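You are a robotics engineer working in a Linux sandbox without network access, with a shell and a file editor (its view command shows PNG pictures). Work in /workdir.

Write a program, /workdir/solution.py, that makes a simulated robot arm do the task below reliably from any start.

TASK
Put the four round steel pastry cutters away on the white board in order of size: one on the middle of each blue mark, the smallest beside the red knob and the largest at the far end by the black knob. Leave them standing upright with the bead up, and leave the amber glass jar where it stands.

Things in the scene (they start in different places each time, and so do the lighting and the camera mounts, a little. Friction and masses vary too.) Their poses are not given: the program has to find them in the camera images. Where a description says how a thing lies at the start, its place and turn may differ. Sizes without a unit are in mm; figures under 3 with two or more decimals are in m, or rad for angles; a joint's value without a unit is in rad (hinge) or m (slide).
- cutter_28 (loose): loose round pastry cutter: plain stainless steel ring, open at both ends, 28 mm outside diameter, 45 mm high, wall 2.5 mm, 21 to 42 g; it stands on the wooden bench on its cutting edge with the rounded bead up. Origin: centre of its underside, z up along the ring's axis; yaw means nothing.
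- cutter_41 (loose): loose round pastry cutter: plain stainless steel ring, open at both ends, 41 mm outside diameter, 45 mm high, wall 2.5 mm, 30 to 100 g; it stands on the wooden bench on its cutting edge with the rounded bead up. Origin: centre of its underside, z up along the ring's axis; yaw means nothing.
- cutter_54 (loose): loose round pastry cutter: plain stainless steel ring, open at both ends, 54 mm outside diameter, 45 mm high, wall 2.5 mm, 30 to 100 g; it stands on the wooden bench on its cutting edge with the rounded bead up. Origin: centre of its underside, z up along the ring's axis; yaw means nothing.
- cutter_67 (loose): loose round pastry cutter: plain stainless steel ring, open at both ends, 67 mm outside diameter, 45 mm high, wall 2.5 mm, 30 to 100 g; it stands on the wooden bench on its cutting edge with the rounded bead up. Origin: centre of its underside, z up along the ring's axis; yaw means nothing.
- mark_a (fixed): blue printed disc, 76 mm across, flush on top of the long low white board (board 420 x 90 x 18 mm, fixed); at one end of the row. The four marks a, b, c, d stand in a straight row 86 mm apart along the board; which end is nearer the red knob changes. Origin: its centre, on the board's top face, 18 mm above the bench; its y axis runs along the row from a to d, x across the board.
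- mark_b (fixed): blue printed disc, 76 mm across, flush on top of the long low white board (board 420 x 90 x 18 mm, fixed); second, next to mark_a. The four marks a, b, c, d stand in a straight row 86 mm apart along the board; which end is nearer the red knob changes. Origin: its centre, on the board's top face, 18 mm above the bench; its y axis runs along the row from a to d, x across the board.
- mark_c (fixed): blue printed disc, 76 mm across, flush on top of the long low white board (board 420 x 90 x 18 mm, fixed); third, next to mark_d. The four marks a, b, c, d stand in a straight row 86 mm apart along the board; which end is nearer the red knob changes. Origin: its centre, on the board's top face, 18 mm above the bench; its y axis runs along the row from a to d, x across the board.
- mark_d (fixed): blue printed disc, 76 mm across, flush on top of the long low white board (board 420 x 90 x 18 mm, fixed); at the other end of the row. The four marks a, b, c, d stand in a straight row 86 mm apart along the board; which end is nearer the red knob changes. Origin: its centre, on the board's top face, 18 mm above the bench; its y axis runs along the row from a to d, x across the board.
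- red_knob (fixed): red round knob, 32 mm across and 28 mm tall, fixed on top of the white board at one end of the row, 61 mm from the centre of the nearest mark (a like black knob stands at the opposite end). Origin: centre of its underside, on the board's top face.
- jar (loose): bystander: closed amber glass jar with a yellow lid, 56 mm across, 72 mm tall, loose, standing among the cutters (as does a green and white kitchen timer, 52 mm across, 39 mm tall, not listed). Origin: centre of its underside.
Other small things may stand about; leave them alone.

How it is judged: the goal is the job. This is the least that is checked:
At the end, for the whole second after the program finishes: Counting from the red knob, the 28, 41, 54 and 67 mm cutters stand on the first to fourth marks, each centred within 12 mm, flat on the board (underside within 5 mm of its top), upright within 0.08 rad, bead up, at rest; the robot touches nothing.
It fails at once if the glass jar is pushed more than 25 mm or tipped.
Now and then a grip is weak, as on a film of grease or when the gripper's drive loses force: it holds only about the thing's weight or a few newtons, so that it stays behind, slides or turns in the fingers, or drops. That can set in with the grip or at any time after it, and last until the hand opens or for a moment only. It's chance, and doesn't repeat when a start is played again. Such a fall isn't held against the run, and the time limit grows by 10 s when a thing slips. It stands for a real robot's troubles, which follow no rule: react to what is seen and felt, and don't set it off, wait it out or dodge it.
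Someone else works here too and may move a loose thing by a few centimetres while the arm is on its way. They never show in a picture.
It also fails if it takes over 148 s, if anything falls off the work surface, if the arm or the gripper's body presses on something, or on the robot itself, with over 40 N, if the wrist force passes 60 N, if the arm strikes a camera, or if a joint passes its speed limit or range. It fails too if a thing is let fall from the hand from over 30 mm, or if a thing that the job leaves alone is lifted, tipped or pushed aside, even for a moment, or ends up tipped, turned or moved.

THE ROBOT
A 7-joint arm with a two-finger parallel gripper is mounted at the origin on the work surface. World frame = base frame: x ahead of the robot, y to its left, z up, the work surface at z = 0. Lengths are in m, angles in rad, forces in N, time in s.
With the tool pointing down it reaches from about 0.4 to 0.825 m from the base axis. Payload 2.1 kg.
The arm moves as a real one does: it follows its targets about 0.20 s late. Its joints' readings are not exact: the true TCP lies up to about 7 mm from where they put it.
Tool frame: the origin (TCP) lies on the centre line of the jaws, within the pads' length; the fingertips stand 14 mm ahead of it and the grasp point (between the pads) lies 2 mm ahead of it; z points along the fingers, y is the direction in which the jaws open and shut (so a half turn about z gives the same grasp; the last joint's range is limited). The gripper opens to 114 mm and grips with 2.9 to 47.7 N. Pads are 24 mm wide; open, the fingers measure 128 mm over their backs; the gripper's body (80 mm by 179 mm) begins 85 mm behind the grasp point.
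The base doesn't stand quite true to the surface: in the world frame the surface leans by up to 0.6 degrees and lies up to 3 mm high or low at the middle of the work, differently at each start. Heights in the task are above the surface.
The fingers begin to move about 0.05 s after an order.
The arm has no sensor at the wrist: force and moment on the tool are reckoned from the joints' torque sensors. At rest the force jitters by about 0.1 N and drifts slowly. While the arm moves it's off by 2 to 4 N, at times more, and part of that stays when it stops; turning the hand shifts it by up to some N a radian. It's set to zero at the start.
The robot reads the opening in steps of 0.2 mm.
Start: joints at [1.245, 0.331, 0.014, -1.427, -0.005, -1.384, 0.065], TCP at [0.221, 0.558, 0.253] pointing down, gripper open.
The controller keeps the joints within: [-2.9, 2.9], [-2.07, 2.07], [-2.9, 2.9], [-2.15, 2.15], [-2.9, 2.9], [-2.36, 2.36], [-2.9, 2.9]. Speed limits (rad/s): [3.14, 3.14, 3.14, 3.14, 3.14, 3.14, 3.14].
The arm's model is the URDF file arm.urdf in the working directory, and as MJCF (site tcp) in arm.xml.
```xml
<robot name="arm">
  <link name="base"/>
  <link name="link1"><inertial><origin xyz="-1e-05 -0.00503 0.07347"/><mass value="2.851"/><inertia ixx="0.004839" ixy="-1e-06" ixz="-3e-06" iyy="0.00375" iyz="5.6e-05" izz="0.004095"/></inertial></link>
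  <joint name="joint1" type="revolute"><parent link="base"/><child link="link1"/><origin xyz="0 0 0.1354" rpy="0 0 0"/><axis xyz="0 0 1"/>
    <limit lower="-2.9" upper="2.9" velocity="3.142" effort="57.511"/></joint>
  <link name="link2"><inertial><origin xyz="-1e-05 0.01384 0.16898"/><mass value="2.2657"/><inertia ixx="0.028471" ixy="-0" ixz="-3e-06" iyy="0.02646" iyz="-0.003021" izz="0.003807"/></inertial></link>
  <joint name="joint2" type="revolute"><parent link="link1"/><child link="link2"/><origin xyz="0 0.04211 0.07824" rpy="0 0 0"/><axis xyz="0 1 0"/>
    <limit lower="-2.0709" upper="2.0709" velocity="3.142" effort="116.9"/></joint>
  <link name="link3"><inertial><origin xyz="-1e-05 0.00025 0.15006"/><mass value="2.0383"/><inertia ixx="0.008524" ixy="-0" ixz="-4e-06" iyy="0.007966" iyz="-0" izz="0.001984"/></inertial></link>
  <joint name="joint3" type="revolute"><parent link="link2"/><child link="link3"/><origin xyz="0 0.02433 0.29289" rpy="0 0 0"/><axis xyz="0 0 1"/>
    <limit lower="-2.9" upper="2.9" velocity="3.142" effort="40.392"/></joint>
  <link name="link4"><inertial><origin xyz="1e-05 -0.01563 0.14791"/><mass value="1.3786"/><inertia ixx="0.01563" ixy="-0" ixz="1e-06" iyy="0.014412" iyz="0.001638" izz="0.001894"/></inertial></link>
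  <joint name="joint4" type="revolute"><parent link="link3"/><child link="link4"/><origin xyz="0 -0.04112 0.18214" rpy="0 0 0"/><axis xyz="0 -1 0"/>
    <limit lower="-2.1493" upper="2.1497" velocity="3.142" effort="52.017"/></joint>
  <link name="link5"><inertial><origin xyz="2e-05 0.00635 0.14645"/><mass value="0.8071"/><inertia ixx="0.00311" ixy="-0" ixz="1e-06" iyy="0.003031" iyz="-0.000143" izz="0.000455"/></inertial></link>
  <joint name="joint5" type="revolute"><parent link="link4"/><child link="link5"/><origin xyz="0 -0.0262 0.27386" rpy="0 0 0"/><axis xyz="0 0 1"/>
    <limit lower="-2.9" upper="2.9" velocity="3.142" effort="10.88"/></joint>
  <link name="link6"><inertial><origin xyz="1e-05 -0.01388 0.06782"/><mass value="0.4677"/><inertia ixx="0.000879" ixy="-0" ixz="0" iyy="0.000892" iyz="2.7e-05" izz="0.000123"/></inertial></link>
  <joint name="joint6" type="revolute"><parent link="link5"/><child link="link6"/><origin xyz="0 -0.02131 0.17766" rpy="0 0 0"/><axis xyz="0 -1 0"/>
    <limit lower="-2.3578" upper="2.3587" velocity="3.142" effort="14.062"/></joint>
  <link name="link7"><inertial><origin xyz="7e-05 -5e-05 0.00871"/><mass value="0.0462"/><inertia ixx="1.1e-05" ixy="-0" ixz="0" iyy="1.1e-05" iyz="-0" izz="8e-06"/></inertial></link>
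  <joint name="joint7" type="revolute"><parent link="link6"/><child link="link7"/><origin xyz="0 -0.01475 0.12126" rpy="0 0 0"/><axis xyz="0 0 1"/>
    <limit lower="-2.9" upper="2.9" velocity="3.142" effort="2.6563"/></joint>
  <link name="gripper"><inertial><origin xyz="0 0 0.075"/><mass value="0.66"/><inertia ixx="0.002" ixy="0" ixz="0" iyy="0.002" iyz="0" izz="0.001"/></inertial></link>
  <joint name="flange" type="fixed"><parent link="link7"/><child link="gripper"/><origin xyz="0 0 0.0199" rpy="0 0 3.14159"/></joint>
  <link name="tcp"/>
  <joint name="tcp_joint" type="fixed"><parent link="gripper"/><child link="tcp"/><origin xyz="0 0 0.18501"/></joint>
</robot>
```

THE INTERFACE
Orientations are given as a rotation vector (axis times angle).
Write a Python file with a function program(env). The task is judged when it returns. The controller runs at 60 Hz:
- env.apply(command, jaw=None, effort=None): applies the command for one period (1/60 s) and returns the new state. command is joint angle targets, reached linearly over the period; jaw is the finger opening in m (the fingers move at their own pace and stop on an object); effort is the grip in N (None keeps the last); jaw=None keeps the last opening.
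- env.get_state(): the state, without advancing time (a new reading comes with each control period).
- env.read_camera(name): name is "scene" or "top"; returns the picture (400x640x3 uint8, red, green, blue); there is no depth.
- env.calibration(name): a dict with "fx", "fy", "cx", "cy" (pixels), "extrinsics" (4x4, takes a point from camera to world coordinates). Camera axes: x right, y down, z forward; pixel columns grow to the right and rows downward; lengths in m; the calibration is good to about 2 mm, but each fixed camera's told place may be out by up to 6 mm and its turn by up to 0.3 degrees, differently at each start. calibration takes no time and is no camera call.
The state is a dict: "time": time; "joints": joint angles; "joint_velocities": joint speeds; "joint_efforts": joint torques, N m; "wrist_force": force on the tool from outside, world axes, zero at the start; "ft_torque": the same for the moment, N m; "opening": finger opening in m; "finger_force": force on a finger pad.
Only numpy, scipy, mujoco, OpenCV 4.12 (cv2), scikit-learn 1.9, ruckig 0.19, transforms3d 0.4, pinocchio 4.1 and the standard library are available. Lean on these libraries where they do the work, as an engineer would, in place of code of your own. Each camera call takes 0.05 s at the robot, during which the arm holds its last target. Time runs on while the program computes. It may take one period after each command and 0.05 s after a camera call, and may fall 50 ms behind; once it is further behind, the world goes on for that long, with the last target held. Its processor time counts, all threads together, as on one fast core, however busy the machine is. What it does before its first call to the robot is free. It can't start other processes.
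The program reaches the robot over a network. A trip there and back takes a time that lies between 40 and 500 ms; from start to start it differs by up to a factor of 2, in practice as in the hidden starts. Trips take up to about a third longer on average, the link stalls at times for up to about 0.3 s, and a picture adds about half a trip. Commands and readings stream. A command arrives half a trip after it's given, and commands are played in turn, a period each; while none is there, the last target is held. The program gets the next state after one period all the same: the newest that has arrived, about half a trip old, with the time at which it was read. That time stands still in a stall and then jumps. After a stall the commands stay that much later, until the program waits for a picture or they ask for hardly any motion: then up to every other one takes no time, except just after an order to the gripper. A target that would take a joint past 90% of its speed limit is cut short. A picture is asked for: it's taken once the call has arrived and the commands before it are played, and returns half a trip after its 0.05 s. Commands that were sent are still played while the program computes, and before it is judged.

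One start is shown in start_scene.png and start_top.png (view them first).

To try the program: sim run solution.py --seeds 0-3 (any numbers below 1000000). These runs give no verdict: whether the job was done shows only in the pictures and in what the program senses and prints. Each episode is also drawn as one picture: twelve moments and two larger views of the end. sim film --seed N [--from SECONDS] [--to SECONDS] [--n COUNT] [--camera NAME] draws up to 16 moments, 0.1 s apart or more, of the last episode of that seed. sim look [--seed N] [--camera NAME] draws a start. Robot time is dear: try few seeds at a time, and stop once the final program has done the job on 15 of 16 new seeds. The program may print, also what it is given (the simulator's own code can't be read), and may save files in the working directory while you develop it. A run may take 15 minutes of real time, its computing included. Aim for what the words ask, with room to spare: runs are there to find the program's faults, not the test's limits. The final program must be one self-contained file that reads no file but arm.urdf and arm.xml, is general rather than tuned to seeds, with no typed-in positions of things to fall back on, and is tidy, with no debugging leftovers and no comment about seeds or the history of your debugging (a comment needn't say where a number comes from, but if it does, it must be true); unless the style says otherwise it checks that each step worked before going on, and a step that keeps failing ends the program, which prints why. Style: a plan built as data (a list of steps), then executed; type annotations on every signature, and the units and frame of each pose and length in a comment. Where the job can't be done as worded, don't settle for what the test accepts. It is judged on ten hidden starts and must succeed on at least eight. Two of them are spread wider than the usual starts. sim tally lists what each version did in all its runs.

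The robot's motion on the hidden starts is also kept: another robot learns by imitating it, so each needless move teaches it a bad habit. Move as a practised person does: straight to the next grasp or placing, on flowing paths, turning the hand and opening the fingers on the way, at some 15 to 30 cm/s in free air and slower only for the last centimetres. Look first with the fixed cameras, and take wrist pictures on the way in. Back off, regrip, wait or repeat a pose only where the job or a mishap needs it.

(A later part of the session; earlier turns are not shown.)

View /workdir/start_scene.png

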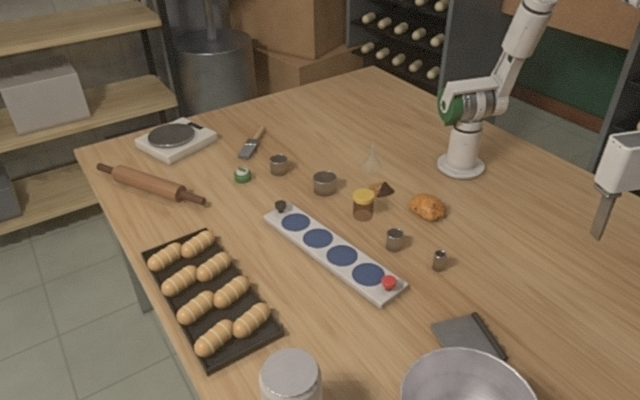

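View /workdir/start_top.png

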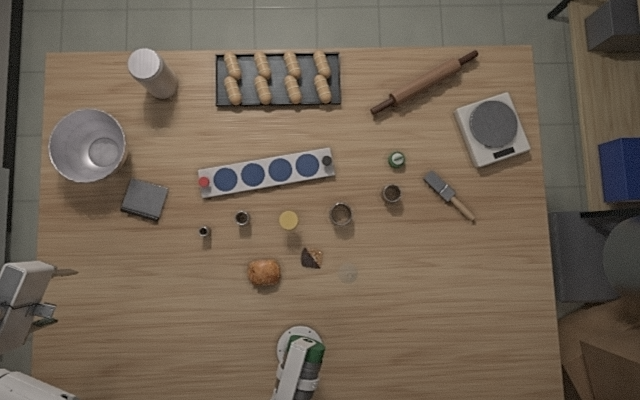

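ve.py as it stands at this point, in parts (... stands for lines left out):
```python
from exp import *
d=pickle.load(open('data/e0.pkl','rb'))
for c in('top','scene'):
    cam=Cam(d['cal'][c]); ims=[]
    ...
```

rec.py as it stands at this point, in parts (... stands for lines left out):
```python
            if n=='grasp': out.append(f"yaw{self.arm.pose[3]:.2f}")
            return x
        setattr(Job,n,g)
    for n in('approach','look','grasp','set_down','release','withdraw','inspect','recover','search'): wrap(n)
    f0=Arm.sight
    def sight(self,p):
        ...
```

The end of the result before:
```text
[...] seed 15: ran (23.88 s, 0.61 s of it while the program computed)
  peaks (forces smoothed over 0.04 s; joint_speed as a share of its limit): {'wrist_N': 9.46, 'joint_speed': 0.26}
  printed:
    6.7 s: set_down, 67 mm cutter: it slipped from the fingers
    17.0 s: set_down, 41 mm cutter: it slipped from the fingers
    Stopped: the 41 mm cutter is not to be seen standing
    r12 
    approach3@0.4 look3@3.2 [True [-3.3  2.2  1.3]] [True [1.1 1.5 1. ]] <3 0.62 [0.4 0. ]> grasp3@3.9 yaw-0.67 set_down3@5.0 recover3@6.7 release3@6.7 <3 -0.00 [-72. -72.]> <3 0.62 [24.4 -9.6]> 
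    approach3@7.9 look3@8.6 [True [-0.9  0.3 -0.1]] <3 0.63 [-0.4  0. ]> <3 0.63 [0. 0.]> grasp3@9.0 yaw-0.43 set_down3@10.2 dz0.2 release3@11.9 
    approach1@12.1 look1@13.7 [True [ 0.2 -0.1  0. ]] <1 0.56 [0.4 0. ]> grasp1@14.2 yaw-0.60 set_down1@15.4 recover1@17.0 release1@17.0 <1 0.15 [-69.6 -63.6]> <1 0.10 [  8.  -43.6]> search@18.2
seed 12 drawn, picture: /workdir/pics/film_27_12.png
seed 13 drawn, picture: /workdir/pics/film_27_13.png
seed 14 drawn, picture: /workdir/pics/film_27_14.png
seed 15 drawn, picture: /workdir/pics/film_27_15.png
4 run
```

```bash
cd /workdir; wc -l solution.py; cat > t8.py <<'E'
from t2 import *
ims=[]
for n in map(int,sys.argv[1:]):
    d=load(n); x=[l[2] for l in d['log'] if l[0][:3]=='set'][-1]
    for tag,c,im,st in d['pics'][-2:]:
        ims.append(crop(im,d['C'][c].project(x*[1,1,0]),w=150,k=4,t=f'{n} {tag}'))
sheet(ims[::2]+ims[1::2],len(ims)//2,'pics/t2.png')
E
python3 t8.py 10 11 12; python3 t3.py 13 16.3 18.1 4; sim film --seed 12 --from 16.4 --to 18 --n 8
```

View /workdir/pics/t2.png

```text
929 solution.py
set_down2 16.37 [617.6  -9.6 120.9] [566.3 -81.6 120.6] [-2.5 -1.4  0.1] 54.4 12.0
set_down2 16.43 [626.9   3.1 117.7] [576.8 -67.5 123.1] [-2.5 -0.2  0.4] 54.4 12.0
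set_down2 16.5 [633.8  12.5 113.8] [587.2 -53.3 124.1] [-2.2 -0.2 -0.1] 54.4 12.0
set_down2 16.57 [638.   18.2 109.3] [597.8 -38.9 123.9] [-1.6 -0.4 -0.5] 54.4 12.0
set_down2 16.63 [639.4  20.1 102.7] [608.3 -24.7 122.6] [-2.6 -0.  -0. ] 54.4 12.0
set_down2 16.7 [639.5  20.2  92.9] [617.9 -11.  120.2] [-1.8 -1.   0.7] 54.4 12.0
set_down2 16.77 [639.5  20.2  82.4] [625.8   1.9 117. ] [-1.3  1.4  0.8] 54.4 12.0
set_down2 16.83 [639.5  20.2  73.7] [631.5  10.3 112.9] [-2.5 -0.   0.9] 54.4 12.0
set_down2 16.9 [639.5  20.2  66.9] [635.2  15.1 107. ] [-1.6  0.6  1.3] 54.4 12.0
set_down2 16.97 [639.5  20.2  61.5] [637.3  17.8  99.4] [-2.4  0.2  1.7] 55.6 0.0
set_down2 17.03 [639.5  20.2  57.2] [640.3  19.2  91.8] [-1.7  0.2  0.5] 56.6 0.0
set_down2 17.1 [639.5  20.2  53.8] [640.5  20.   83.2] [-1.6  0.6  0.3] 54.1 0.0
release2 17.17 [639.5  20.2  52.2] [638.4  19.8  78.2] [-6.1  1.2 26. ] 47.4 21.4
release2 17.23 [639.5  20.2  52.2] [641.1  19.1  78.4] [-10.4   3.   32.1] 45.4 17.7
release2 17.3 [639.5  20.2  52.2] [644.8  18.   78.4] [-12.4   4.3  40. ] 45.4 21.6
release2 17.37 [639.5  20.2  52.2] [645.8  17.6  78.4] [-10.7   4.   41. ] 48.5 20.9
release2 17.43 [639.5  20.2  52.2] [648.5  16.1  78.5] [-7.7  2.9 44.8] 55.9 22.4
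release2 17.5 [639.5  20.2  52.6] [651.4  14.3  78.7] [-4.   2.7 44. ] 64.4 22.2
release2 17.57 [639.5  20.2  54.8] [651.6  14.   78.5] [-6.1  2.1 45. ] 68.7 22.6
release2 17.63 [639.5  20.2  60.7] [650.6  14.8  78.1] [-7.1  2.  45.7] 69.7 22.9
release2 17.7 [639.5  20.2  70.7] [650.4  15.   78. ] [-7.6  1.4 45.6] 70.0 22.7
release2 17.77 [639.5  20.2  83.5] [649.9  15.5  77.9] [-8.   2.1 43.4] 70.0 21.9
release2 17.83 [639.5  20.2  94.7] [648.4  16.4  77.5] [-8.5  3.3 40.5] 70.0 20.5
release2 17.9 [639.5  20.2 100.5] [645.1  17.6  75.9] [-2.  -0.6  6.1] 70.0 0.4
release2 17.97 [639.5  20.2 100.5] [642.   19.9  68.8] [-2.5  1.   1.4] 70.0 0.0
picture: /workdir/pics/part_0_12.png
```

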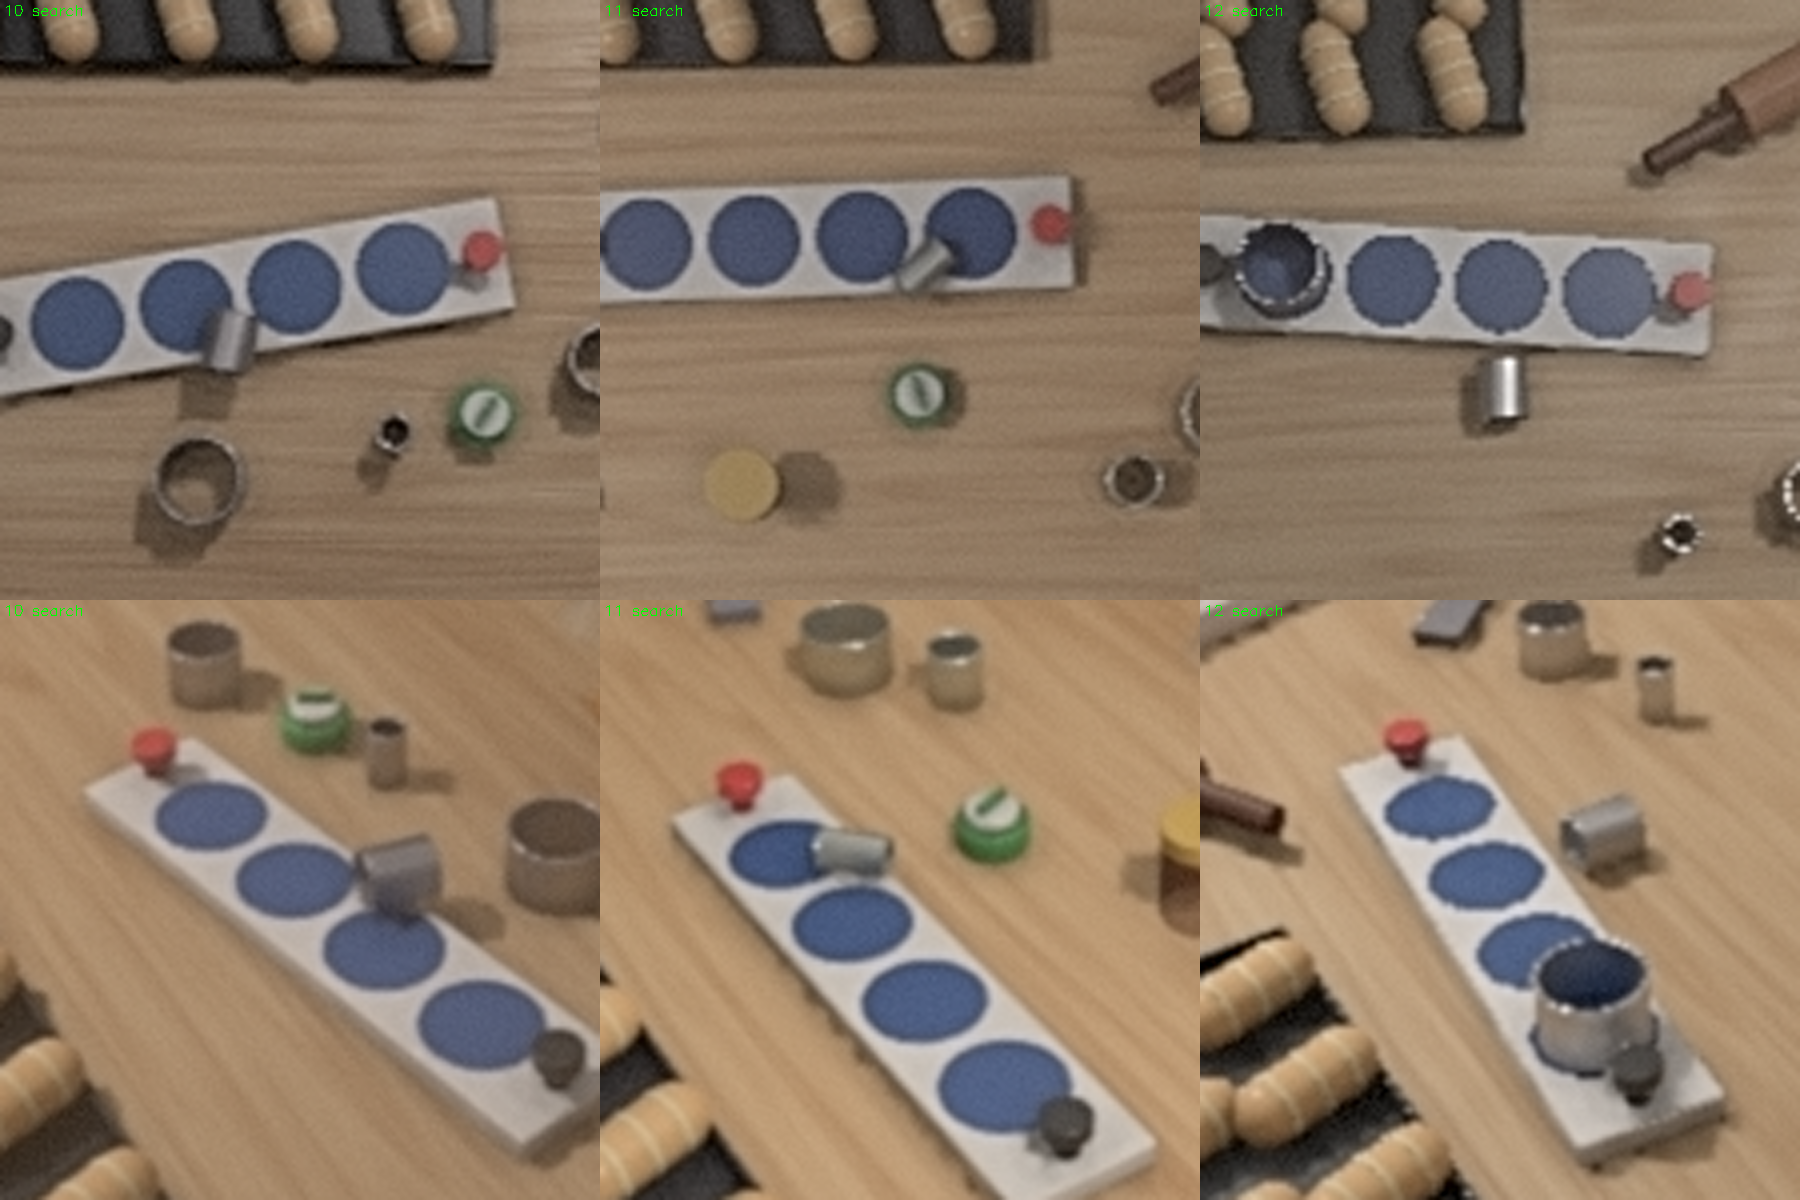

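```bash
cd /workdir; cat > t9.py <<'E'
from t2 import *
ims=[]
for n,uv in zip((10,11,12),(((230,340),(398,273)),((325,266),(252,254)),((303,388),(402,234)))):
    d=load(n); x=[l[2] for l in d['log'] if l[0][:3]=='set']; print((x[-1]-x[-25])*1e3, x[-1]); x=x[-1]
    for (tag,c,im,st),u in zip(d['pics'][-2:],uv):
        ims.append(crop(im,d['C'][c].project(x*[1,1,0])+(np.array(u)-300)/4,w=34,k=16,t=f'{n} {tag}'))
sheet(ims[::2]+ims[1::2],3,'pics/t2.png')
d=load(5); p=Picture(d['C']['scene'],d['pics'][1][2]); t=Picture(d['C']['top'],d['pics'][0][2]); b,_=survey(t,p)
for P in(p,t):
  for f,D in zip(b.cutters,DIAMETERS): print([int(P.at(f[None,None]+SPOKES*(D/2+k/1e3)+.045*UP,P.rgb)[...,2].mean()) for k in range(-4,4)])
E
python3 t9.py
```

View /workdir/pics/t2.png

```text
[ 45.01 -59.68 -26.66] [0.58 0.01 0.08]
[ 66.93 -83.16 -11.47] [ 0.57 -0.04  0.12]
[ 72.37 -40.    -8.81] [ 0.62 -0.12  0.07]
[97, 106, 114, 119, 121, 121, 121, 120]
[113, 123, 130, 134, 135, 133, 130, 127]
[124, 146, 159, 164, 157, 145, 133, 124]
[133, 146, 155, 157, 154, 146, 137, 128]
[59, 74, 86, 94, 97, 96, 93, 88]
[64, 77, 88, 96, 99, 98, 95, 92]
[63, 72, 80, 85, 87, 85, 83, 80]
[72, 81, 88, 89, 88, 85, 82, 80]
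```

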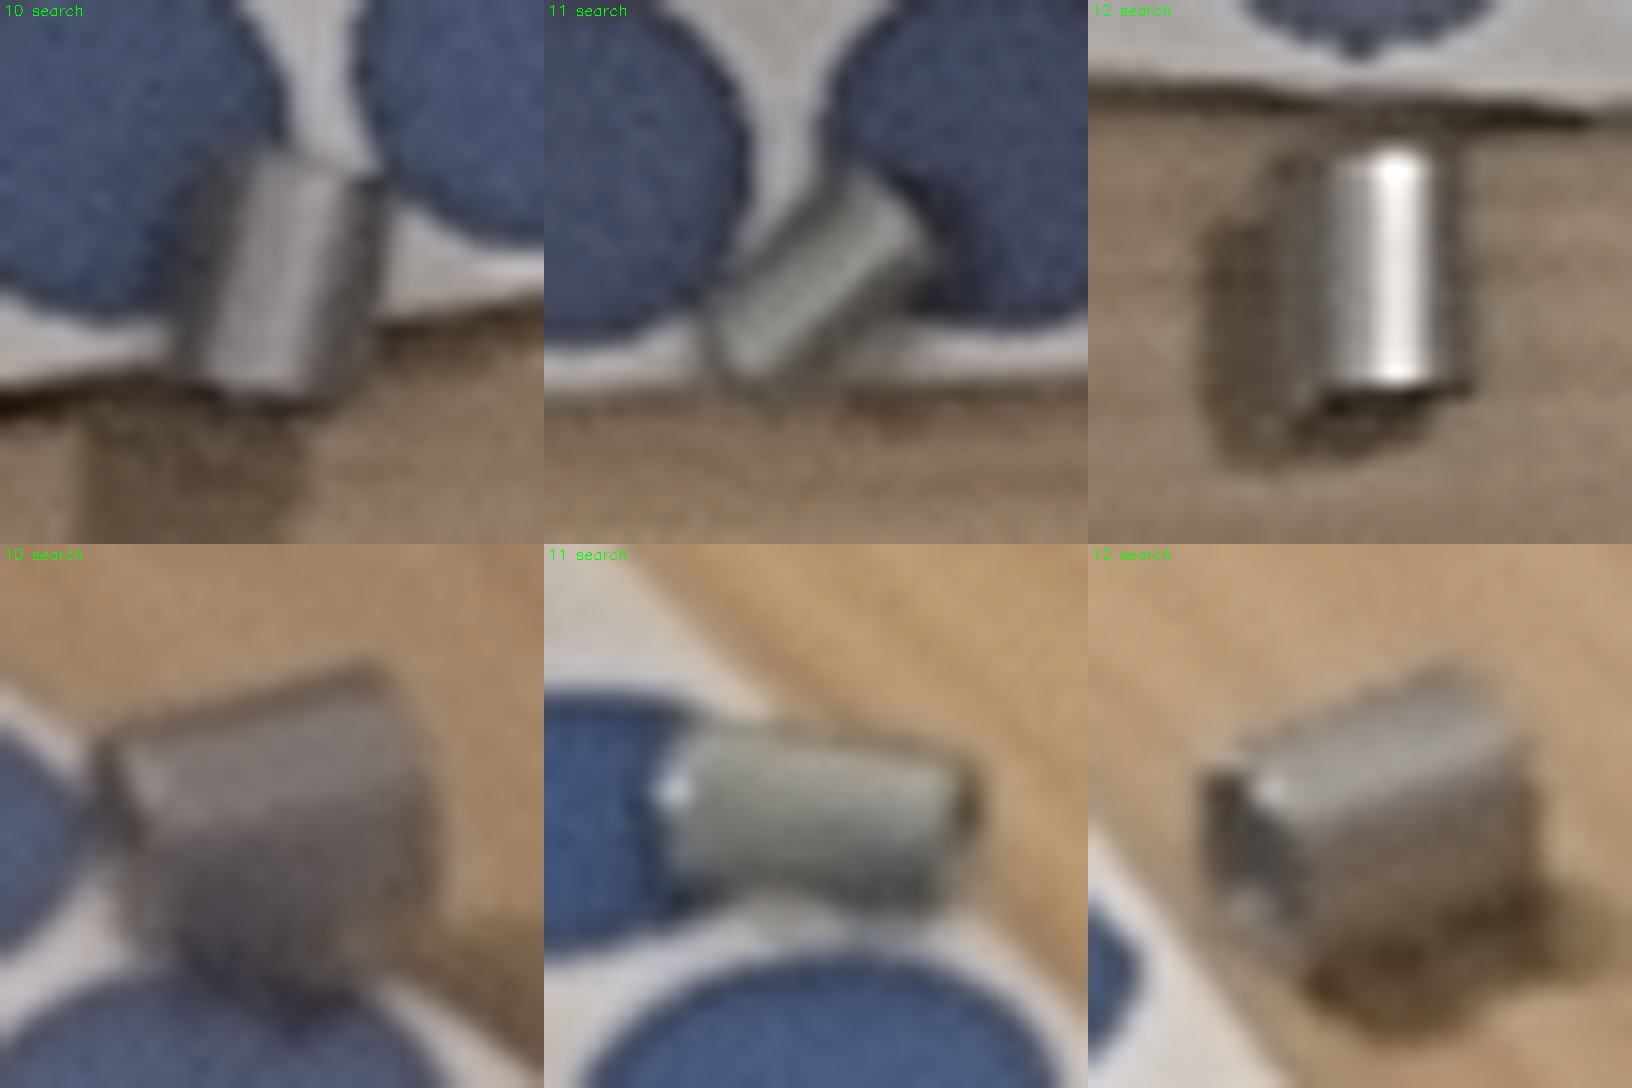

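```bash
cd /workdir; cat > p6.py <<'E'
from ed import *
B("# A pose is [x","UP = np",'''# A pose is [x, y, z, yaw, tilt, swivel, jaw]: the TCP in m; in rad the heading about z of the
# jaws' travel, the turn about that line from pointing down, and joint 3; the opening in m.
Z, YAW, TILT, SWIVEL, JAW = 2, 3, 4, 5, 6
POSE_METRIC = np.array([1.0, 1.0, 1.0, 0.18, 0.3, 0.25, 0.5])  # m of path per unit of each
RAISE = np.eye(7)[Z]
''')
R("0.45, 0.38, 0.25","0.43, 0.33, 0.22")
R("SHELL_BACK, SHELL_FRONT = -0.183, -0.101\n","SHELL_BACK, SHELL_FRONT = -0.183, -0.101\nBODY_LOW, BODY_HIGH = (-0.060, -0.090, -0.185), (0.040, 0.090, -0.083)  # box round all of the body\n")
R('''SPOKES = heading''','''def tool_axes(pose: Array) -> Array:
    """The tool's axes, as columns, at a pose."""
    down = np.c_[heading(pose[YAW] + np.pi / 2), heading(pose[YAW]), -UP]
    return down @ Rotation.from_rotvec([0.0, pose[TILT], 0.0]).as_matrix()


SPOKES = heading''')
R('''mix)

    def at(''','''mix)
        grey = cv2.cvtColor(self.rgb, cv2.COLOR_RGB2GRAY)
        self.slopes = cv2.merge([cv2.Scharr(grey, -1, x, 1 - x, scale=1 / 32) for x in (1, 0)])

    def at(''')
R('''    def unlike_wood(''','''    def outline(self, points: Array, count: int) -> tuple[Array, Array]:
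        """Pixels evenly spaced round the points' convex silhouette, and the outward normals."""
        hull = cv2.convexHull(self.camera.project(points).astype(np.float32))[:, 0]
        loop = np.r_[hull, hull[:1]]
        length = path_length(loop)
        pixels = interpolate(np.linspace(0, length[-1], count, endpoint=False), length, loop)
        along = unit(np.roll(pixels, -1, axis=0) - np.roll(pixels, 1, axis=0) + 1e-9)
        return pixels, along[:, ::-1] * [1, -1]

    def edge_score(self, pixels: Array, normals: Array, shifts: Array) -> Array:
        """How well an outline, moved by each shift (pixels), runs along edges of either sign."""
        slope = sample(self.slopes, pixels + shifts[:, None])
        square = abs(slope[..., 0] * normals[:, 0] + slope[..., 1] * normals[:, 1])
        askew = abs(slope[..., 0] * normals[:, 1] - slope[..., 1] * normals[:, 0])
        return np.tanh((square - askew) / 12).mean(axis=1)

    def unlike_wood(''')
B("    def edge(points","    return best_near(score, np.zeros(2)",'''    ends = np.r_[shell_outline(0, SHELL_BACK), shell_outline(0, SHELL_FRONT)]
    shell, outward = picture.outline(tcp + ends @ axes.T, 80)
    plate = picture.outline(tcp + shell_outline(SHELL_RIM, SHELL_BACK) @ axes.T, 80)
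    blue = picture.tones[..., Picture.BLUE].copy()

    def score(shifts: Array) -> Array:
        """Edges along the shell and its top plate, and a shell greyer than what is round it."""
        inside, outside = (sample(blue, shell + side * outward + shifts[:, None])
                           for side in (-1.5, 1.5))
        grey = np.tanh((inside - outside) / 0.2).mean(axis=1)
        edges = picture.edge_score(shell, outward, shifts) + picture.edge_score(*plate, shifts)
        return (edges + grey) / 3 - 0.01 * (shifts @ weight * shifts).sum(axis=1)

''')
B("class Sighting","def jar_score",'''class Sighting(NamedTuple):
    score: float  # of both views
    aslant: float  # score of the scene camera's view alone
    by_top: Array  # m, the cutter's foot as the top camera puts it
    by_scene: Array  # m, and as the scene camera does


def sight_cutter(top: Picture, scene: Picture, feet: Array, radius: float, skew: Array) -> Sighting:
    """The candidate that shows best in both views; the scene camera's points are off by skew (m)."""
    def sight(foot: Array) -> Sighting:
        by_top, above = best_near(lambda f: bead_score(top, f, radius), foot, 0.003, 0.0015)
        expected = by_top + skew
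        by_scene, aslant = best_near(lambda f: cutter_score(scene, f, radius), expected, 0.008, 0.002)
        return Sighting((above + max(aslant, GLIMPSED)) / 2, aslant, by_top,
                        by_scene if aslant > GLIMPSED else expected)

    return max(map(sight, feet), key=lambda sighting: sighting.score)


class Fallen(NamedTuple):
    score: float
    middle: Array  # m
    axis: Array  # unit vector
    floor: float  # m, height of what it rests on


def fit_fallen(pictures: list[Picture], changes: list[Array], places: Array, radius: float,
               floor: float, lean: float, turn: float) -> Fallen:
    """The best of some nearby places (m) for a cutter that leans (rad) towards a heading (rad)."""
    axis = np.cos(lean) * UP + np.sin(lean) * heading(turn)
    side = heading(turn + np.pi / 2)
    circle = radius * SPOKES[:, :2] @ [side, np.cross(axis, side)]
    height = floor + radius * np.sin(lean) + CUTTER_HEIGHT / 2 * np.cos(lean)
    middles = np.c_[places[:, :2], np.full(len(places), height)]
    middle, scores = middles.mean(axis=0), np.zeros(len(places))
    for picture, change in zip(pictures, changes):
        near = axis * np.copysign(CUTTER_HEIGHT / 2, axis @ (picture.camera.place - middle))
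        edge, outward = picture.outline(middle + np.r_[circle + near, circle - near], 32)
        shifts = picture.camera.project(middles) - picture.camera.project(middle)
        scores += (0.35 * picture.edge_score(edge, outward, shifts)
                   + 0.1 * picture.edge_score(*picture.outline(middle + circle + near, 16), shifts)
                   + 0.15 * sample(change, edge - 1.5 * outward + shifts[:, None]).mean(axis=1)
                   - 0.15 * sample(change, edge + 1.5 * outward + shifts[:, None]).mean(axis=1))
    return Fallen(float(scores.max()), middles[scores.argmax()], axis, floor)


def find_fallen(pictures: list[Picture], earlier: list[Picture], radius: float,
                is_free: Score) -> Optional[Fallen]:
    """A cutter that lies or leans somewhere free, where both views have changed."""
    changes = [np.tanh(cv2.GaussianBlur(abs(now.tones - then.tones).sum(axis=2), (0, 0), 0.7) / 0.3)
               for now, then in zip(pictures, earlier)]
    fits = []
    for floor, leans in ((0.0, (90, 68, 40, 22)), (BOARD_HEIGHT, (90,))):
        grid = work_grid(0.003, floor + radius)
        changed = np.minimum(*(picture.at(grid, cv2.blur(change, (7, 7)))
                               for picture, change in zip(pictures, changes))) > 0.55
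        changed[changed] = is_free(grid[changed])
        count, labels = cv2.connectedComponents(changed.astype(np.uint8))
        for places in (grid[labels == label] for label in range(1, count)):
            if 10 < len(places) < 2500:
                fits += [(fit_fallen(pictures, changes, places, radius, floor, lean, turn), lean, turn)
                         for lean in np.radians(leans)
                         for turn in np.linspace(0, np.pi * (1 if lean > 1.5 else 2), 14, endpoint=False)]
    nudges = np.array(list(product(np.linspace(-0.004, 0.004, 9), repeat=2)))
    refined = [fit_fallen(pictures, changes, fit.middle[:2] + nudges, radius, fit.floor, lean, turn + twist)
               for fit, lean, turn in sorted(fits, key=lambda found: -found[0].score)[:8]
               for twist in np.linspace(-0.2, 0.2, 9)]
    best = max(refined, key=lambda fit: fit.score, default=None)
    return best if best and best.score > 0.25 else None


''')
R("import permutations","import permutations, product")
B("    lag = (marks[1]","    seen = [np.r_",'''    skew = (marks[1] - marks[0]).mean(axis=0)
    sightings = [sight_cutter(top, scene, feet, diameter / 2, skew)
                 for diameter, feet in zip(DIAMETERS, bead_candidates(top, 0.0))]
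    for index, sighting in enumerate(sightings):
        if sighting.score < SEEN:
            raise GiveUp(f"the {name(index)} is not to be seen")
''')
R("Bench(agreed[:4], agreed[4:])","Bench(agreed[:4], agreed[4:], [s.aslant for s in sightings])")
R('''smallest first
''','''smallest first
    showing: list[float]  # each cutter's score in the scene camera's view, arm aside
    fallen: dict[int, Fallen] = field(default_factory=dict)  # by index; axis towards the bead
''')
R("    reference: Optional[Picture] = None  # a scene picture with the arm out of the way\n","    first: list[Picture] = field(default_factory=list)  # the first top and scene pictures\n")
R("feet in it","feet in them")
R("self.reference, self.then = scene,","self.first, self.then = [top, scene],")
R("find_again(self.reference,","find_again(self.first[1],")
R('''# ---------------------------------------------------------------------------------- geometry
''','''def name(index: int) -> str:
    return f"{DIAMETERS[index] * 1000:.0f} mm cutter"


# ---------------------------------------------------------------------------------- geometry
''')
B("    def has_room","    def is_done",'''    def knobs(self) -> Array:
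        return self.on_board([0, 0], [-KNOB_DISTANCE, KNOB_DISTANCE])

    def is_free(self, index: int, points: Array, radius: float) -> Array:
        """Whether no knob and no loose thing but this cutter is within radius (m) of each point."""
        others = [(foot, size) for i, (foot, size, _) in enumerate(self.loose()) if i != index]
        others += [(foot, KNOB_RADIUS) for foot in self.knobs()]
        return np.all([apart(points, foot) > radius + size for foot, size in others], axis=0)

    def has_room(self, index: int, feet: Array) -> Array:
        """Whether the cutter could stand on each foot."""
        radius = DIAMETERS[index] / 2 - 0.004
        edge = self.off_board(feet)
        return np.where(feet[:, Z] > 0, edge < 0, edge > radius) & self.is_free(index, feet, radius)

''')
R("        knobs = self.on_board([0, 0], [-KNOB_DISTANCE, KNOB_DISTANCE])\n        return np.vstack","        return np.vstack")
R("cylinders(knobs,","cylinders(self.knobs(),")
R("liked_yaw + turn, swivel,","liked_yaw + turn, 0.0, swivel,")
R('''def route(''','''def tilted_room(pose: Array, posts: Array) -> float:
    """The least distance (m) from the fingers and the hand's body to the posts or the bench."""
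    body = np.array(list(product(*np.linspace(BODY_LOW, BODY_HIGH, 7).T)))
    backs = pose[JAW] / 2 + FINGER_THICKNESS
    fingers = np.array(list(product((-PAD_HALF_WIDTH, 0, PAD_HALF_WIDTH), (-backs, backs),
                                    np.linspace(BODY_HIGH[Z], FINGERTIP, 12))))
    points = pose[:3] + np.r_[body, fingers] @ tool_axes(pose).T
    posts = posts[apart(posts, pose) < 0.22]
    beside, above = apart(points[:, None], posts) - posts[:, 2], points[:, Z:] - posts[:, 3]
    room = np.minimum(np.maximum(beside, above).min(axis=1, initial=1.0), points[:, Z])
    return float(min(room[:len(body)].min() / 4, room[len(body):].min()))  # the body needs more


def route(''')
R('''+ hang + HEAD_ROOM
''','''+ hang + HEAD_ROOM
    if start[TILT] or goal[TILT]:
        needed = np.maximum(needed, TILTING_HEIGHT)
''')
R("RELEASE_PLAY = 0.008","TILTING_HEIGHT = 0.13  # TCP above the bench while the hand travels tilted\nRELEASE_PLAY = 0.008")
R("np.arctan2(jaws[1], jaws[0]),\n","np.arctan2(jaws[1], jaws[0]), 0.0,\n")
R("        wanted = np.c_[heading(pose[YAW] + np.pi / 2), heading(pose[YAW]), -UP]\n","        wanted = tool_axes(pose)\n")
B("    def command(","        self.joints, self.pose = joints",'''    def slack(self, joints: Array) -> float:
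        """How far (rad) the joint nearest its limit is from it."""
        return float((self.model.jnt_range[:, 1] - abs(joints)).min())

    def can_reach(self, goals: list[Array]) -> bool:
        """Whether the poses can be reached in turn, within the limits and with a bent elbow."""
        joints = self.joints
        for start, goal in zip([self.pose, *goals], goals):
            for pose in np.linspace(start, goal, 10):
                joints = self.solve(pose, joints, 3)
                if self.slack(joints) < 0.04 or joints[3] > -0.6:
                    return False
        return True

    def command(self, pose: Array) -> None:
        """Aim at the pose for one period."""
        joints = self.solve(pose, self.joints, 2)
        if self.slack(joints) < 0.01 or abs(joints - self.joints).max() > 0.1:
            raise GiveUp(f"the arm cannot reach {pose[:3].round(3)}")
''')
B('''        free = np.array(self.state["wrist_force"])''',"# ------------------------------------------------------------------------------------ the job",'''        free = np.array(self.state["wrist_force"])
        for pose in timed(path, end_speed):
            stride = pose - self.pose
            self.command(pose)
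            force = self.state["wrist_force"]
            if self.has_lost():
                self.pull_up(stride)
                raise Mishap("it slipped from the fingers")
            if lands and force[Z] - free[Z] > 2 * TOUCH_FORCE and apart(self.tcp(), path[-1]) < 0.005:
                return
            if np.linalg.norm(force) > np.linalg.norm(free) + BUMP_FORCE:
                self.pull_up(np.zeros_like(stride))
                raise Mishap("the hand met something")

    def pull_up(self, stride: Array) -> None:
        """Brake from the stride (change of pose per period), ending no lower than the hand is."""
        rise = max(self.tcp()[Z] + 0.005 - self.pose[Z], 0.0)
        stride = stride - min(stride[Z], 0.0) * RAISE
        for share in np.linspace(1, 0, 8):
            self.command(self.pose + share * (stride + rise / 4 * RAISE))

    def ease_off(self) -> None:
        """Stop pressing: bring the target back to the height at which the hand is."""
        rise = max(self.tcp()[Z] - 0.0005 - self.pose[Z], 0.0)
        for _ in range(6):
            self.command(self.pose + rise / 6 * RAISE)


''')
S.s=S.s[:S.s.index("class Step(")]+'''class Step(NamedTuple):
    action: str  # the name of a method of Job
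    cutter: int  # index into DIAMETERS


PICK = ("approach", "look", "descend", "grip")
PICK_FALLEN = ("reach_fallen", "grip")
PLACE = ("set_down", "release")
FINISH = ("withdraw", "inspect")


def make_plan(bench: Bench, arm: Arm) -> list[Step]:
    """The steps to do next; none once every cutter is on its mark."""
    def steps(actions: tuple[str, ...], cutters: Sequence[int]) -> list[Step]:
        return [Step(action, index) for index in cutters for action in actions]

    def empty_travel(order: tuple[int, ...]) -> float:
        origins = [arm.pose, *bench.marks[list(order)]]
        return sum(float(apart(origin, bench.cutters[i])) for origin, i in zip(origins, order))

    if arm.held:
        return steps(PLACE + FINISH, [DIAMETERS.index(arm.held)])
    if bench.fallen:
        return steps(PICK_FALLEN + PLACE + FINISH, list(bench.fallen))
    order = min(permutations(i for i in range(len(DIAMETERS)) if not bench.is_done(i)),
                key=empty_travel)
    return steps(PICK + PLACE, order) + steps(FINISH, order[-1:])


class Job:
    def __init__(self, env: Any) -> None:
        self.env = env
        self.arm = Arm(env)
        self.cameras = {view: Camera.told(env.calibration(view)) for view in ("top", "scene")}
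        top, scene = self.picture("top"), self.picture("scene")
        self.bench, frame = survey(top, scene)
        self.cameras = {"top": top.camera, "scene": scene.camera}
        self.arm.set_frame(frame)
        self.aside = self.arm.pose.copy()  # a pose at which the arm hides nothing
        self.swivel = self.swivel_for(0.04)  # rad
        self.hand_seen_from_top = False
        self.tilted_landing: Optional[Array] = None  # pose that stands a fallen cutter on its mark

    def picture(self, view: str) -> Picture:
        image = self.env.read_camera(view)
        self.arm.state = self.env.get_state()
        return Picture(self.cameras[view], image)

    def swivel_for(self, spare: float) -> float:
        """The elbow's swing (rad) that lets the hand reach spare (m) inside the nearest cutter."""
        nearest = np.linalg.norm(self.bench.cutters[:, :2], axis=1).min()
        return float(np.clip((nearest - spare - INNER_REACH) / REACH_PER_SWIVEL, -1.3, 0.0))

    def grasp_pose(self, index: int) -> Array:
        """By choice the jaws lie across the scene camera's view, so that it sees between them."""
        foot = self.bench.cutters[index]
        view = self.cameras["scene"].place - foot
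        return hand_pose(foot, DIAMETERS[index], GRASP_PLAYS, float(np.arctan2(-view[0], view[1])),
                         min(self.swivel, self.swivel_for(0.01)), self.bench.posts(index))

    def approach(self, index: int) -> None:
        goal = self.grasp_pose(index) + (LOOK_HEIGHT - GRIP_HEIGHT) * RAISE
        self.arm.follow(route(self.arm.pose, goal, self.bench.posts()), FREE_SPEED)

    def look(self, index: int) -> None:
        """From just above the cutter, see where the hand truly is and whether anything has moved."""
        arm, bench = self.arm, self.bench
        arm.wait(LAG)
        top = None if self.hand_seen_from_top else self.picture("top")
        scene = self.picture("scene")
        arm.sight(scene)
        if top is not None:
            self.hand_seen_from_top = arm.sight(top)
        bench.note_moves(scene)
        for placed in np.flatnonzero(bench.cutters[:, Z] > 0):
            bench.find(scene, placed, 0.012, PLAIN)
        # Failing a plain sight nearby, it has been moved or else is partly hidden.
        trace = min(GLIMPSED, bench.showing[index] - 0.12)
        if not any(bench.find(scene, index, span, least)
                   for span, least in ((0.008, PLAIN), (0.06, SEEN), (0.0, trace))):
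            raise Mishap("it is no longer where it stood")

    def descend(self, index: int) -> None:
        self.arm.follow(route(self.arm.pose, self.grasp_pose(index), self.bench.posts()), GRASP_SPEED)

    def reach_fallen(self, index: int) -> None:
        """Come round a fallen cutter with the hand so tilted that tilting back stands it up."""
        arm, diameter, fallen = self.arm, DIAMETERS[index], self.bench.fallen.pop(index)
        posts = self.bench.posts(index)
        lean = np.arccos(fallen.axis[Z])
        standing = self.bench.marks[index] + CUTTER_HEIGHT / 2 * UP

        def around(middle: Array, back: float, yaw: float, tilt: float, play: float) -> tuple[float, Array]:
            """The room (m) at a pose with the TCP back (m) from the cutter's middle, and the pose."""
            pose = np.r_[middle, yaw, tilt, self.swivel, diameter + 2 * play]
            pose[:3] -= back * tool_axes(pose)[:, 2]
            return min(tilted_room(pose, posts), 0.005), pose

        choices = []
        for sense, share in product((1, -1), (0.35, 0.5, 0.65) if lean > 0.6 else (0.0, 0.5, 1.0)):
            yaw = np.arctan2(sense * fallen.axis[0], -sense * fallen.axis[1])
            yaw -= 2 * np.pi * round((yaw - arm.pose[YAW]) / (2 * np.pi))
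            tilt = sense * share * lean
            tips = FINGERTIP * np.cos(tilt) + PAD_HALF_WIDTH * abs(np.sin(tilt))
            back = max(0.006, (fallen.floor + 0.005 + tips - fallen.middle[Z]) / np.cos(tilt))
            room, grasp = max((around(fallen.middle, back, yaw, tilt, play) for play in GRASP_PLAYS),
                              key=lambda option: round(option[0], 4))
            for turn in np.radians(np.arange(-180, 181, 20)):
                space, landing = around(standing, back, yaw + turn, tilt - sense * lean, RELEASE_PLAY)
                turning = abs(yaw - arm.pose[YAW]) + abs(turn) + 4 * abs(share - 0.5)
                if min(room, space) > 0.001:
                    choices.append((turning - 2000 * min(room, space), grasp, landing))
        for _, grasp, landing in sorted(choices, key=lambda choice: choice[0]):
            if arm.can_reach([grasp, landing]):
                arm.follow(route(arm.pose, grasp, posts), LANDING_SPEED)
                self.tilted_landing = landing
                return
        raise GiveUp(f"the {name(index)} has fallen where the hand cannot stand it up")

    def grip(self, index: int) -> None:
        arm, diameter = self.arm, DIAMETERS[index]
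        arm.held = diameter
        closed = arm.wait(1.8, lambda state: arm.has_lost() or (
            state["finger_force"] > GRIP_FORCE / 3 and state["opening"] < diameter + 0.002))
        if not closed or arm.has_lost():
            felt = f"{arm.state['opening'] * 1000:.1f} mm, {arm.state['finger_force']:.1f} N"
            self.release(index)
            raise Mishap(f"no firm grip ({felt})")

    def set_down(self, index: int) -> None:
        """Carry the cutter to its mark and lower it until the board is felt."""
        arm, mark, posts = self.arm, self.bench.marks[index], self.bench.posts(index)
        goal = self.tilted_landing
        if goal is None:
            goal = hand_pose(mark, DIAMETERS[index], (RELEASE_PLAY,), arm.pose[YAW],
                             arm.pose[SWIVEL], posts)
        goal[JAW] = arm.pose[JAW] = DIAMETERS[index]
        touch = arm.state["wrist_force"][Z] + TOUCH_FORCE
        arm.follow(route(arm.pose, goal, posts, DIAMETERS[index] / 2), LANDING_SPEED, lands=True)
        heights = [np.inf] * 3
        # In a weak grip the cutter slides up unfelt, so the depth is limited too.
        while arm.pose[Z] > goal[Z] - 0.009:
            heights.append(arm.tcp()[Z])
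            if arm.has_lost():
                arm.pull_up(np.zeros_like(goal))
                raise Mishap("it slipped from the fingers")
            if arm.state["wrist_force"][Z] > touch and heights[-4] - heights[-1] < 0.0003:
                break
            arm.command(arm.pose - FEEL_SPEED * PERIOD * RAISE)
        arm.ease_off()
        self.bench.cutters[index] = mark

    def release(self, index: int) -> None:
        arm, diameter = self.arm, DIAMETERS[index]
        arm.held, arm.pose[JAW], self.tilted_landing = 0.0, diameter + 2 * RELEASE_PLAY, None
        if not arm.wait(1.8, lambda state: state["opening"] > diameter + 0.002):
            raise Mishap("the fingers did not open")

    def withdraw(self, index: int) -> None:
        """Rise clear and draw back towards the base, so that the scene camera sees the board."""
        goal = self.arm.pose.copy()
        goal[:3] += 0.09 * UP - 0.10 * unit(self.bench.marks.mean(axis=0) * [1, 1, 0])
        if goal[TILT]:
            goal[YAW], goal[TILT] = self.aside[YAW], 0.0
        self.arm.follow(route(self.arm.pose, goal, self.bench.posts(), descent=0.0), FREE_SPEED)

    def inspect(self, index: int) -> None:
        """See where each cutter stands; one that is off its mark goes into the next plan."""
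        self.arm.wait(LAG)
        scene = self.picture("scene")
        for placed in np.flatnonzero(self.bench.cutters[:, Z] > 0):
            if not self.bench.find(scene, placed, 0.014, SEEN):
                raise Mishap(f"the {name(placed)} is not seen where it was put")

    def recover(self, index: int) -> None:
        """Get clear after a mishap and, unless the cutter is still in the hand, find it again."""
        arm, bench = self.arm, self.bench
        where = arm.tcp()
        if arm.has_lost():
            arm.held, arm.pose[JAW] = 0.0, DIAMETERS[index] + 2 * RELEASE_PLAY
            self.tilted_landing = None
        rise = max(BOARD_HEIGHT + LOOK_HEIGHT - arm.pose[Z], 0.0)
        arm.follow(np.array([arm.pose, arm.pose + rise * RAISE]), FREE_SPEED)
        if arm.held:
            return
        arm.wait(LAG)
        scene = self.picture("scene")
        foot, score = max((bench.look_for(scene, index, np.r_[where[:2], floor], 0.07)
                           for floor in (0.0, BOARD_HEIGHT)), key=lambda found: found[1])
        if score > PLAIN:
            bench.cutters[index] = foot
        else:
            self.search(index)

    def search(self, index: int) -> None:
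        """Move the arm out of both cameras' way and find every cutter afresh, this one first."""
        arm, bench = self.arm, self.bench
        self.aside[SWIVEL:] = arm.pose[SWIVEL:]
        arm.follow(route(arm.pose, self.aside, bench.posts(), descent=0.0), FREE_SPEED)
        top, scene = self.picture("top"), self.picture("scene")
        on_bench, on_board = bead_candidates(top, 0.0), bead_candidates(top, BOARD_HEIGHT)
        bench.fallen.clear()
        for i in sorted(range(len(DIAMETERS)), key=lambda other: other != index):
            radius, feet = DIAMETERS[i] / 2, np.r_[on_bench[i], on_board[i]]
            feet = np.vstack([bench.cutters[i], feet[bench.has_room(i, feet)]])
            sighting = sight_cutter(top, scene, feet, radius, np.zeros(3))
            if sighting.score > PLAIN:
                bench.cutters[i] = (sighting.by_top + sighting.by_scene) / 2
                bench.showing[i] = sighting.aslant
                continue
            fallen = find_fallen([top, scene], bench.first, radius,
                                 lambda points: bench.is_free(i, points, 0.01))
            if fallen is None:
                raise GiveUp(f"the {name(i)} is nowhere to be seen")
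            # The bead is too fine to see from the side; a cutter dropped on its way trips forward.
            if fallen.axis[Z] < 0.5:
                print(f"The {name(i)} lies on its side; its bead is taken to be at the leading end.")
                if fallen.axis[:2] @ self.carried[i] < 0:
                    fallen = fallen._replace(axis=-fallen.axis)
            bench.fallen[i], bench.cutters[i] = fallen, np.r_[fallen.middle[:2], fallen.floor]

    def run(self) -> None:
        """Carry out the plan; a mishap replaces the rest of it with a step that finds out more."""
        mishaps = [0] * len(DIAMETERS)
        plan = make_plan(self.bench, self.arm)
        while plan:
            step = plan.pop(0)
            try:
                getattr(self, step.action)(step.cutter)
            except Mishap as mishap:
                report = f"{step.action}, {name(step.cutter)}: {mishap}"
                mishaps[step.cutter] += 1
                if mishaps[step.cutter] >= TRIES:
                    raise GiveUp(f"{report} (mishap {TRIES} with this cutter)") from mishap
                print(f"{self.arm.state['time']:.1f} s, {report}")
                plan = [Step("search" if step.action == "inspect" else "recover", step.cutter)]
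            plan = plan or make_plan(self.bench, self.arm)
        errors = apart(self.bench.cutters, self.bench.marks) * 1000
        print(f"Done: the cutters are seen {errors.round(1)} mm from the middles of their marks.")


def program(env: Any) -> None:
    cv2.setNumThreads(1)
    try:
        Job(env).run()
    except GiveUp as reason:
        print(f"Stopped: {reason}")
'''
R("        self.hand_seen_from_top = False\n","        self.hand_seen_from_top = False\n        self.carried = np.zeros((len(DIAMETERS), 2))  # m, each cutter's last intended move\n")
R("        goal[JAW] = arm.pose[JAW] = DIAMETERS[index]\n","        goal[JAW] = arm.pose[JAW] = DIAMETERS[index]\n        self.carried[index] = (goal - arm.pose)[:2]\n")
R("NamedTuple, Optional","NamedTuple, Optional, Sequence")
R("RELEASE_PLAY = 0.008  # between each pad and the cutter after letting go","GRASP_PLAYS = (0.016, 0.013, 0.010, 0.007)  # between each pad and the cutter, as room allows\nRELEASE_PLAY = 0.008  # likewise, after letting go\nINNER_REACH, REACH_PER_SWIVEL = 0.425, 0.066  # from the base axis, and its change per rad of joint 3")
R("GRIP_FORCE, TOUCH_FORCE, BUMP_FORCE = 12.0, 3.0, 14.0","GRIP_FORCE, TOUCH_FORCE, BUMP_FORCE = 12.0, 3.0, 13.0")
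R("TRIES = 4","TRIES = 5")
W()
E
python3 p6.py; sed -i "s/'grasp','set_down'/'descend','reach_fallen','grip','set_down'/; s/if n=='grasp': out.append(f\"yaw{self.arm.pose\[3\]:.2f}\")/if n=='grip': out.append(f'{self.arm.pose[3:6]}')/" rec.py
cat > t10.py <<'E'
from t2 import *
import time
ims=[]
for a in sys.argv[1:]:
    n,i=map(int,a.split(':')[:2]); k=int((a+':0').split(':')[2])
    if n<0: d=pickle.load(open('data/e0.pkl','rb')); PP=d['pics'][-2:]
    else: d=load(n); PP=[p for p in d['pics'] if p[0][:4]=='sear'][2*k:2*k+2]
    f=[Picture(Camera.told(d['cal'][p[1]]),p[2]) for p in d['pics'][:2]]; b,_=survey(*f)
    if n<0: b.cutters[1:]=b.marks[1:]
    if n==12: b.cutters[3]=b.marks[3]
    P=[Picture(q.camera,p[2]) for q,p in zip(f,PP)]; r=DIAMETERS[i]/2
    feet=np.r_[bead_candidates(P[0],0)[i],bead_candidates(P[0],.018)[i]]; feet=np.vstack([b.cutters[i],feet[b.has_room(i,feet)]])
    t=time.time(); F=find_fallen(P,f,r,lambda p:b.is_free(i,p,.01)); print(n,'stand',round(sight_cutter(*P,feet,r,np.zeros(3)).score,2),F,round(time.time()-t,2))
    if F is None: continue
    print('  second',find_fallen(P,f,r,lambda p:b.is_free(i,p,.01)&(apart(p,F.middle)>.04)))
    s=unit(np.cross(F.axis,UP)); c=r*SPOKES[:,:2]@[s,np.cross(F.axis,s)]
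    for p in P:
        u=p.camera.project(F.middle); im=crop(p.rgb.astype(np.uint8),u,w=44,k=10)
        for q in p.camera.project(F.middle+np.r_[c+.0225*F.axis,c-.0225*F.axis]): cv2.circle(im,tuple(((q-u.round()+21.5)*10).astype(int).tolist()),1,(0,0,255),-1)
        ims.append(im)
sheet(ims[::2]+ims[1::2],len(ims)//2,'pics/t2.png')
E
python3 t10.py 10:1 11:0 12:1 -1:0
```

View /workdir/pics/t2.png

```text
10 stand 0.27 Fallen(score=0.39738450566824574, middle=array([0.53, 0.07, 0.04]), axis=array([-0.97,  0.22,  0.  ]), floor=0.018) 0.55
  second Fallen(score=0.2928806668168895, middle=array([0.5 , 0.09, 0.03]), axis=array([-0.21, -0.9 ,  0.37]), floor=0.0)
11 stand 0.32 Fallen(score=0.5393358172997189, middle=array([ 0.59, -0.06,  0.03]), axis=array([-0.68,  0.73,  0.  ]), floor=0.018) 0.69
  second Fallen(score=0.4406036859605988, middle=array([0.42, 0.26, 0.03]), axis=array([ 1. , -0.1,  0. ]), floor=0.018)
12 stand 0.25 Fallen(score=0.5546667709949639, middle=array([ 0.55, -0.12,  0.02]), axis=array([1.  , 0.05, 0.  ]), floor=0.0) 0.92
  second Fallen(score=0.3203337899955202, middle=array([0.61, 0.1 , 0.03]), axis=array([-0.12, -0.92,  0.37]), floor=0.0)
-1 stand 0.33 Fallen(score=0.5395482732868178, middle=array([ 0.43, -0.07,  0.01]), axis=array([-0.92,  0.39,  0.  ]), floor=0.0) 2.7
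  second Fallen(score=0.5039102947904921, middle=array([ 0.79, -0.06,  0.01]), axis=array([0.97, 0.25, 0.  ]), floor=0.0)
```

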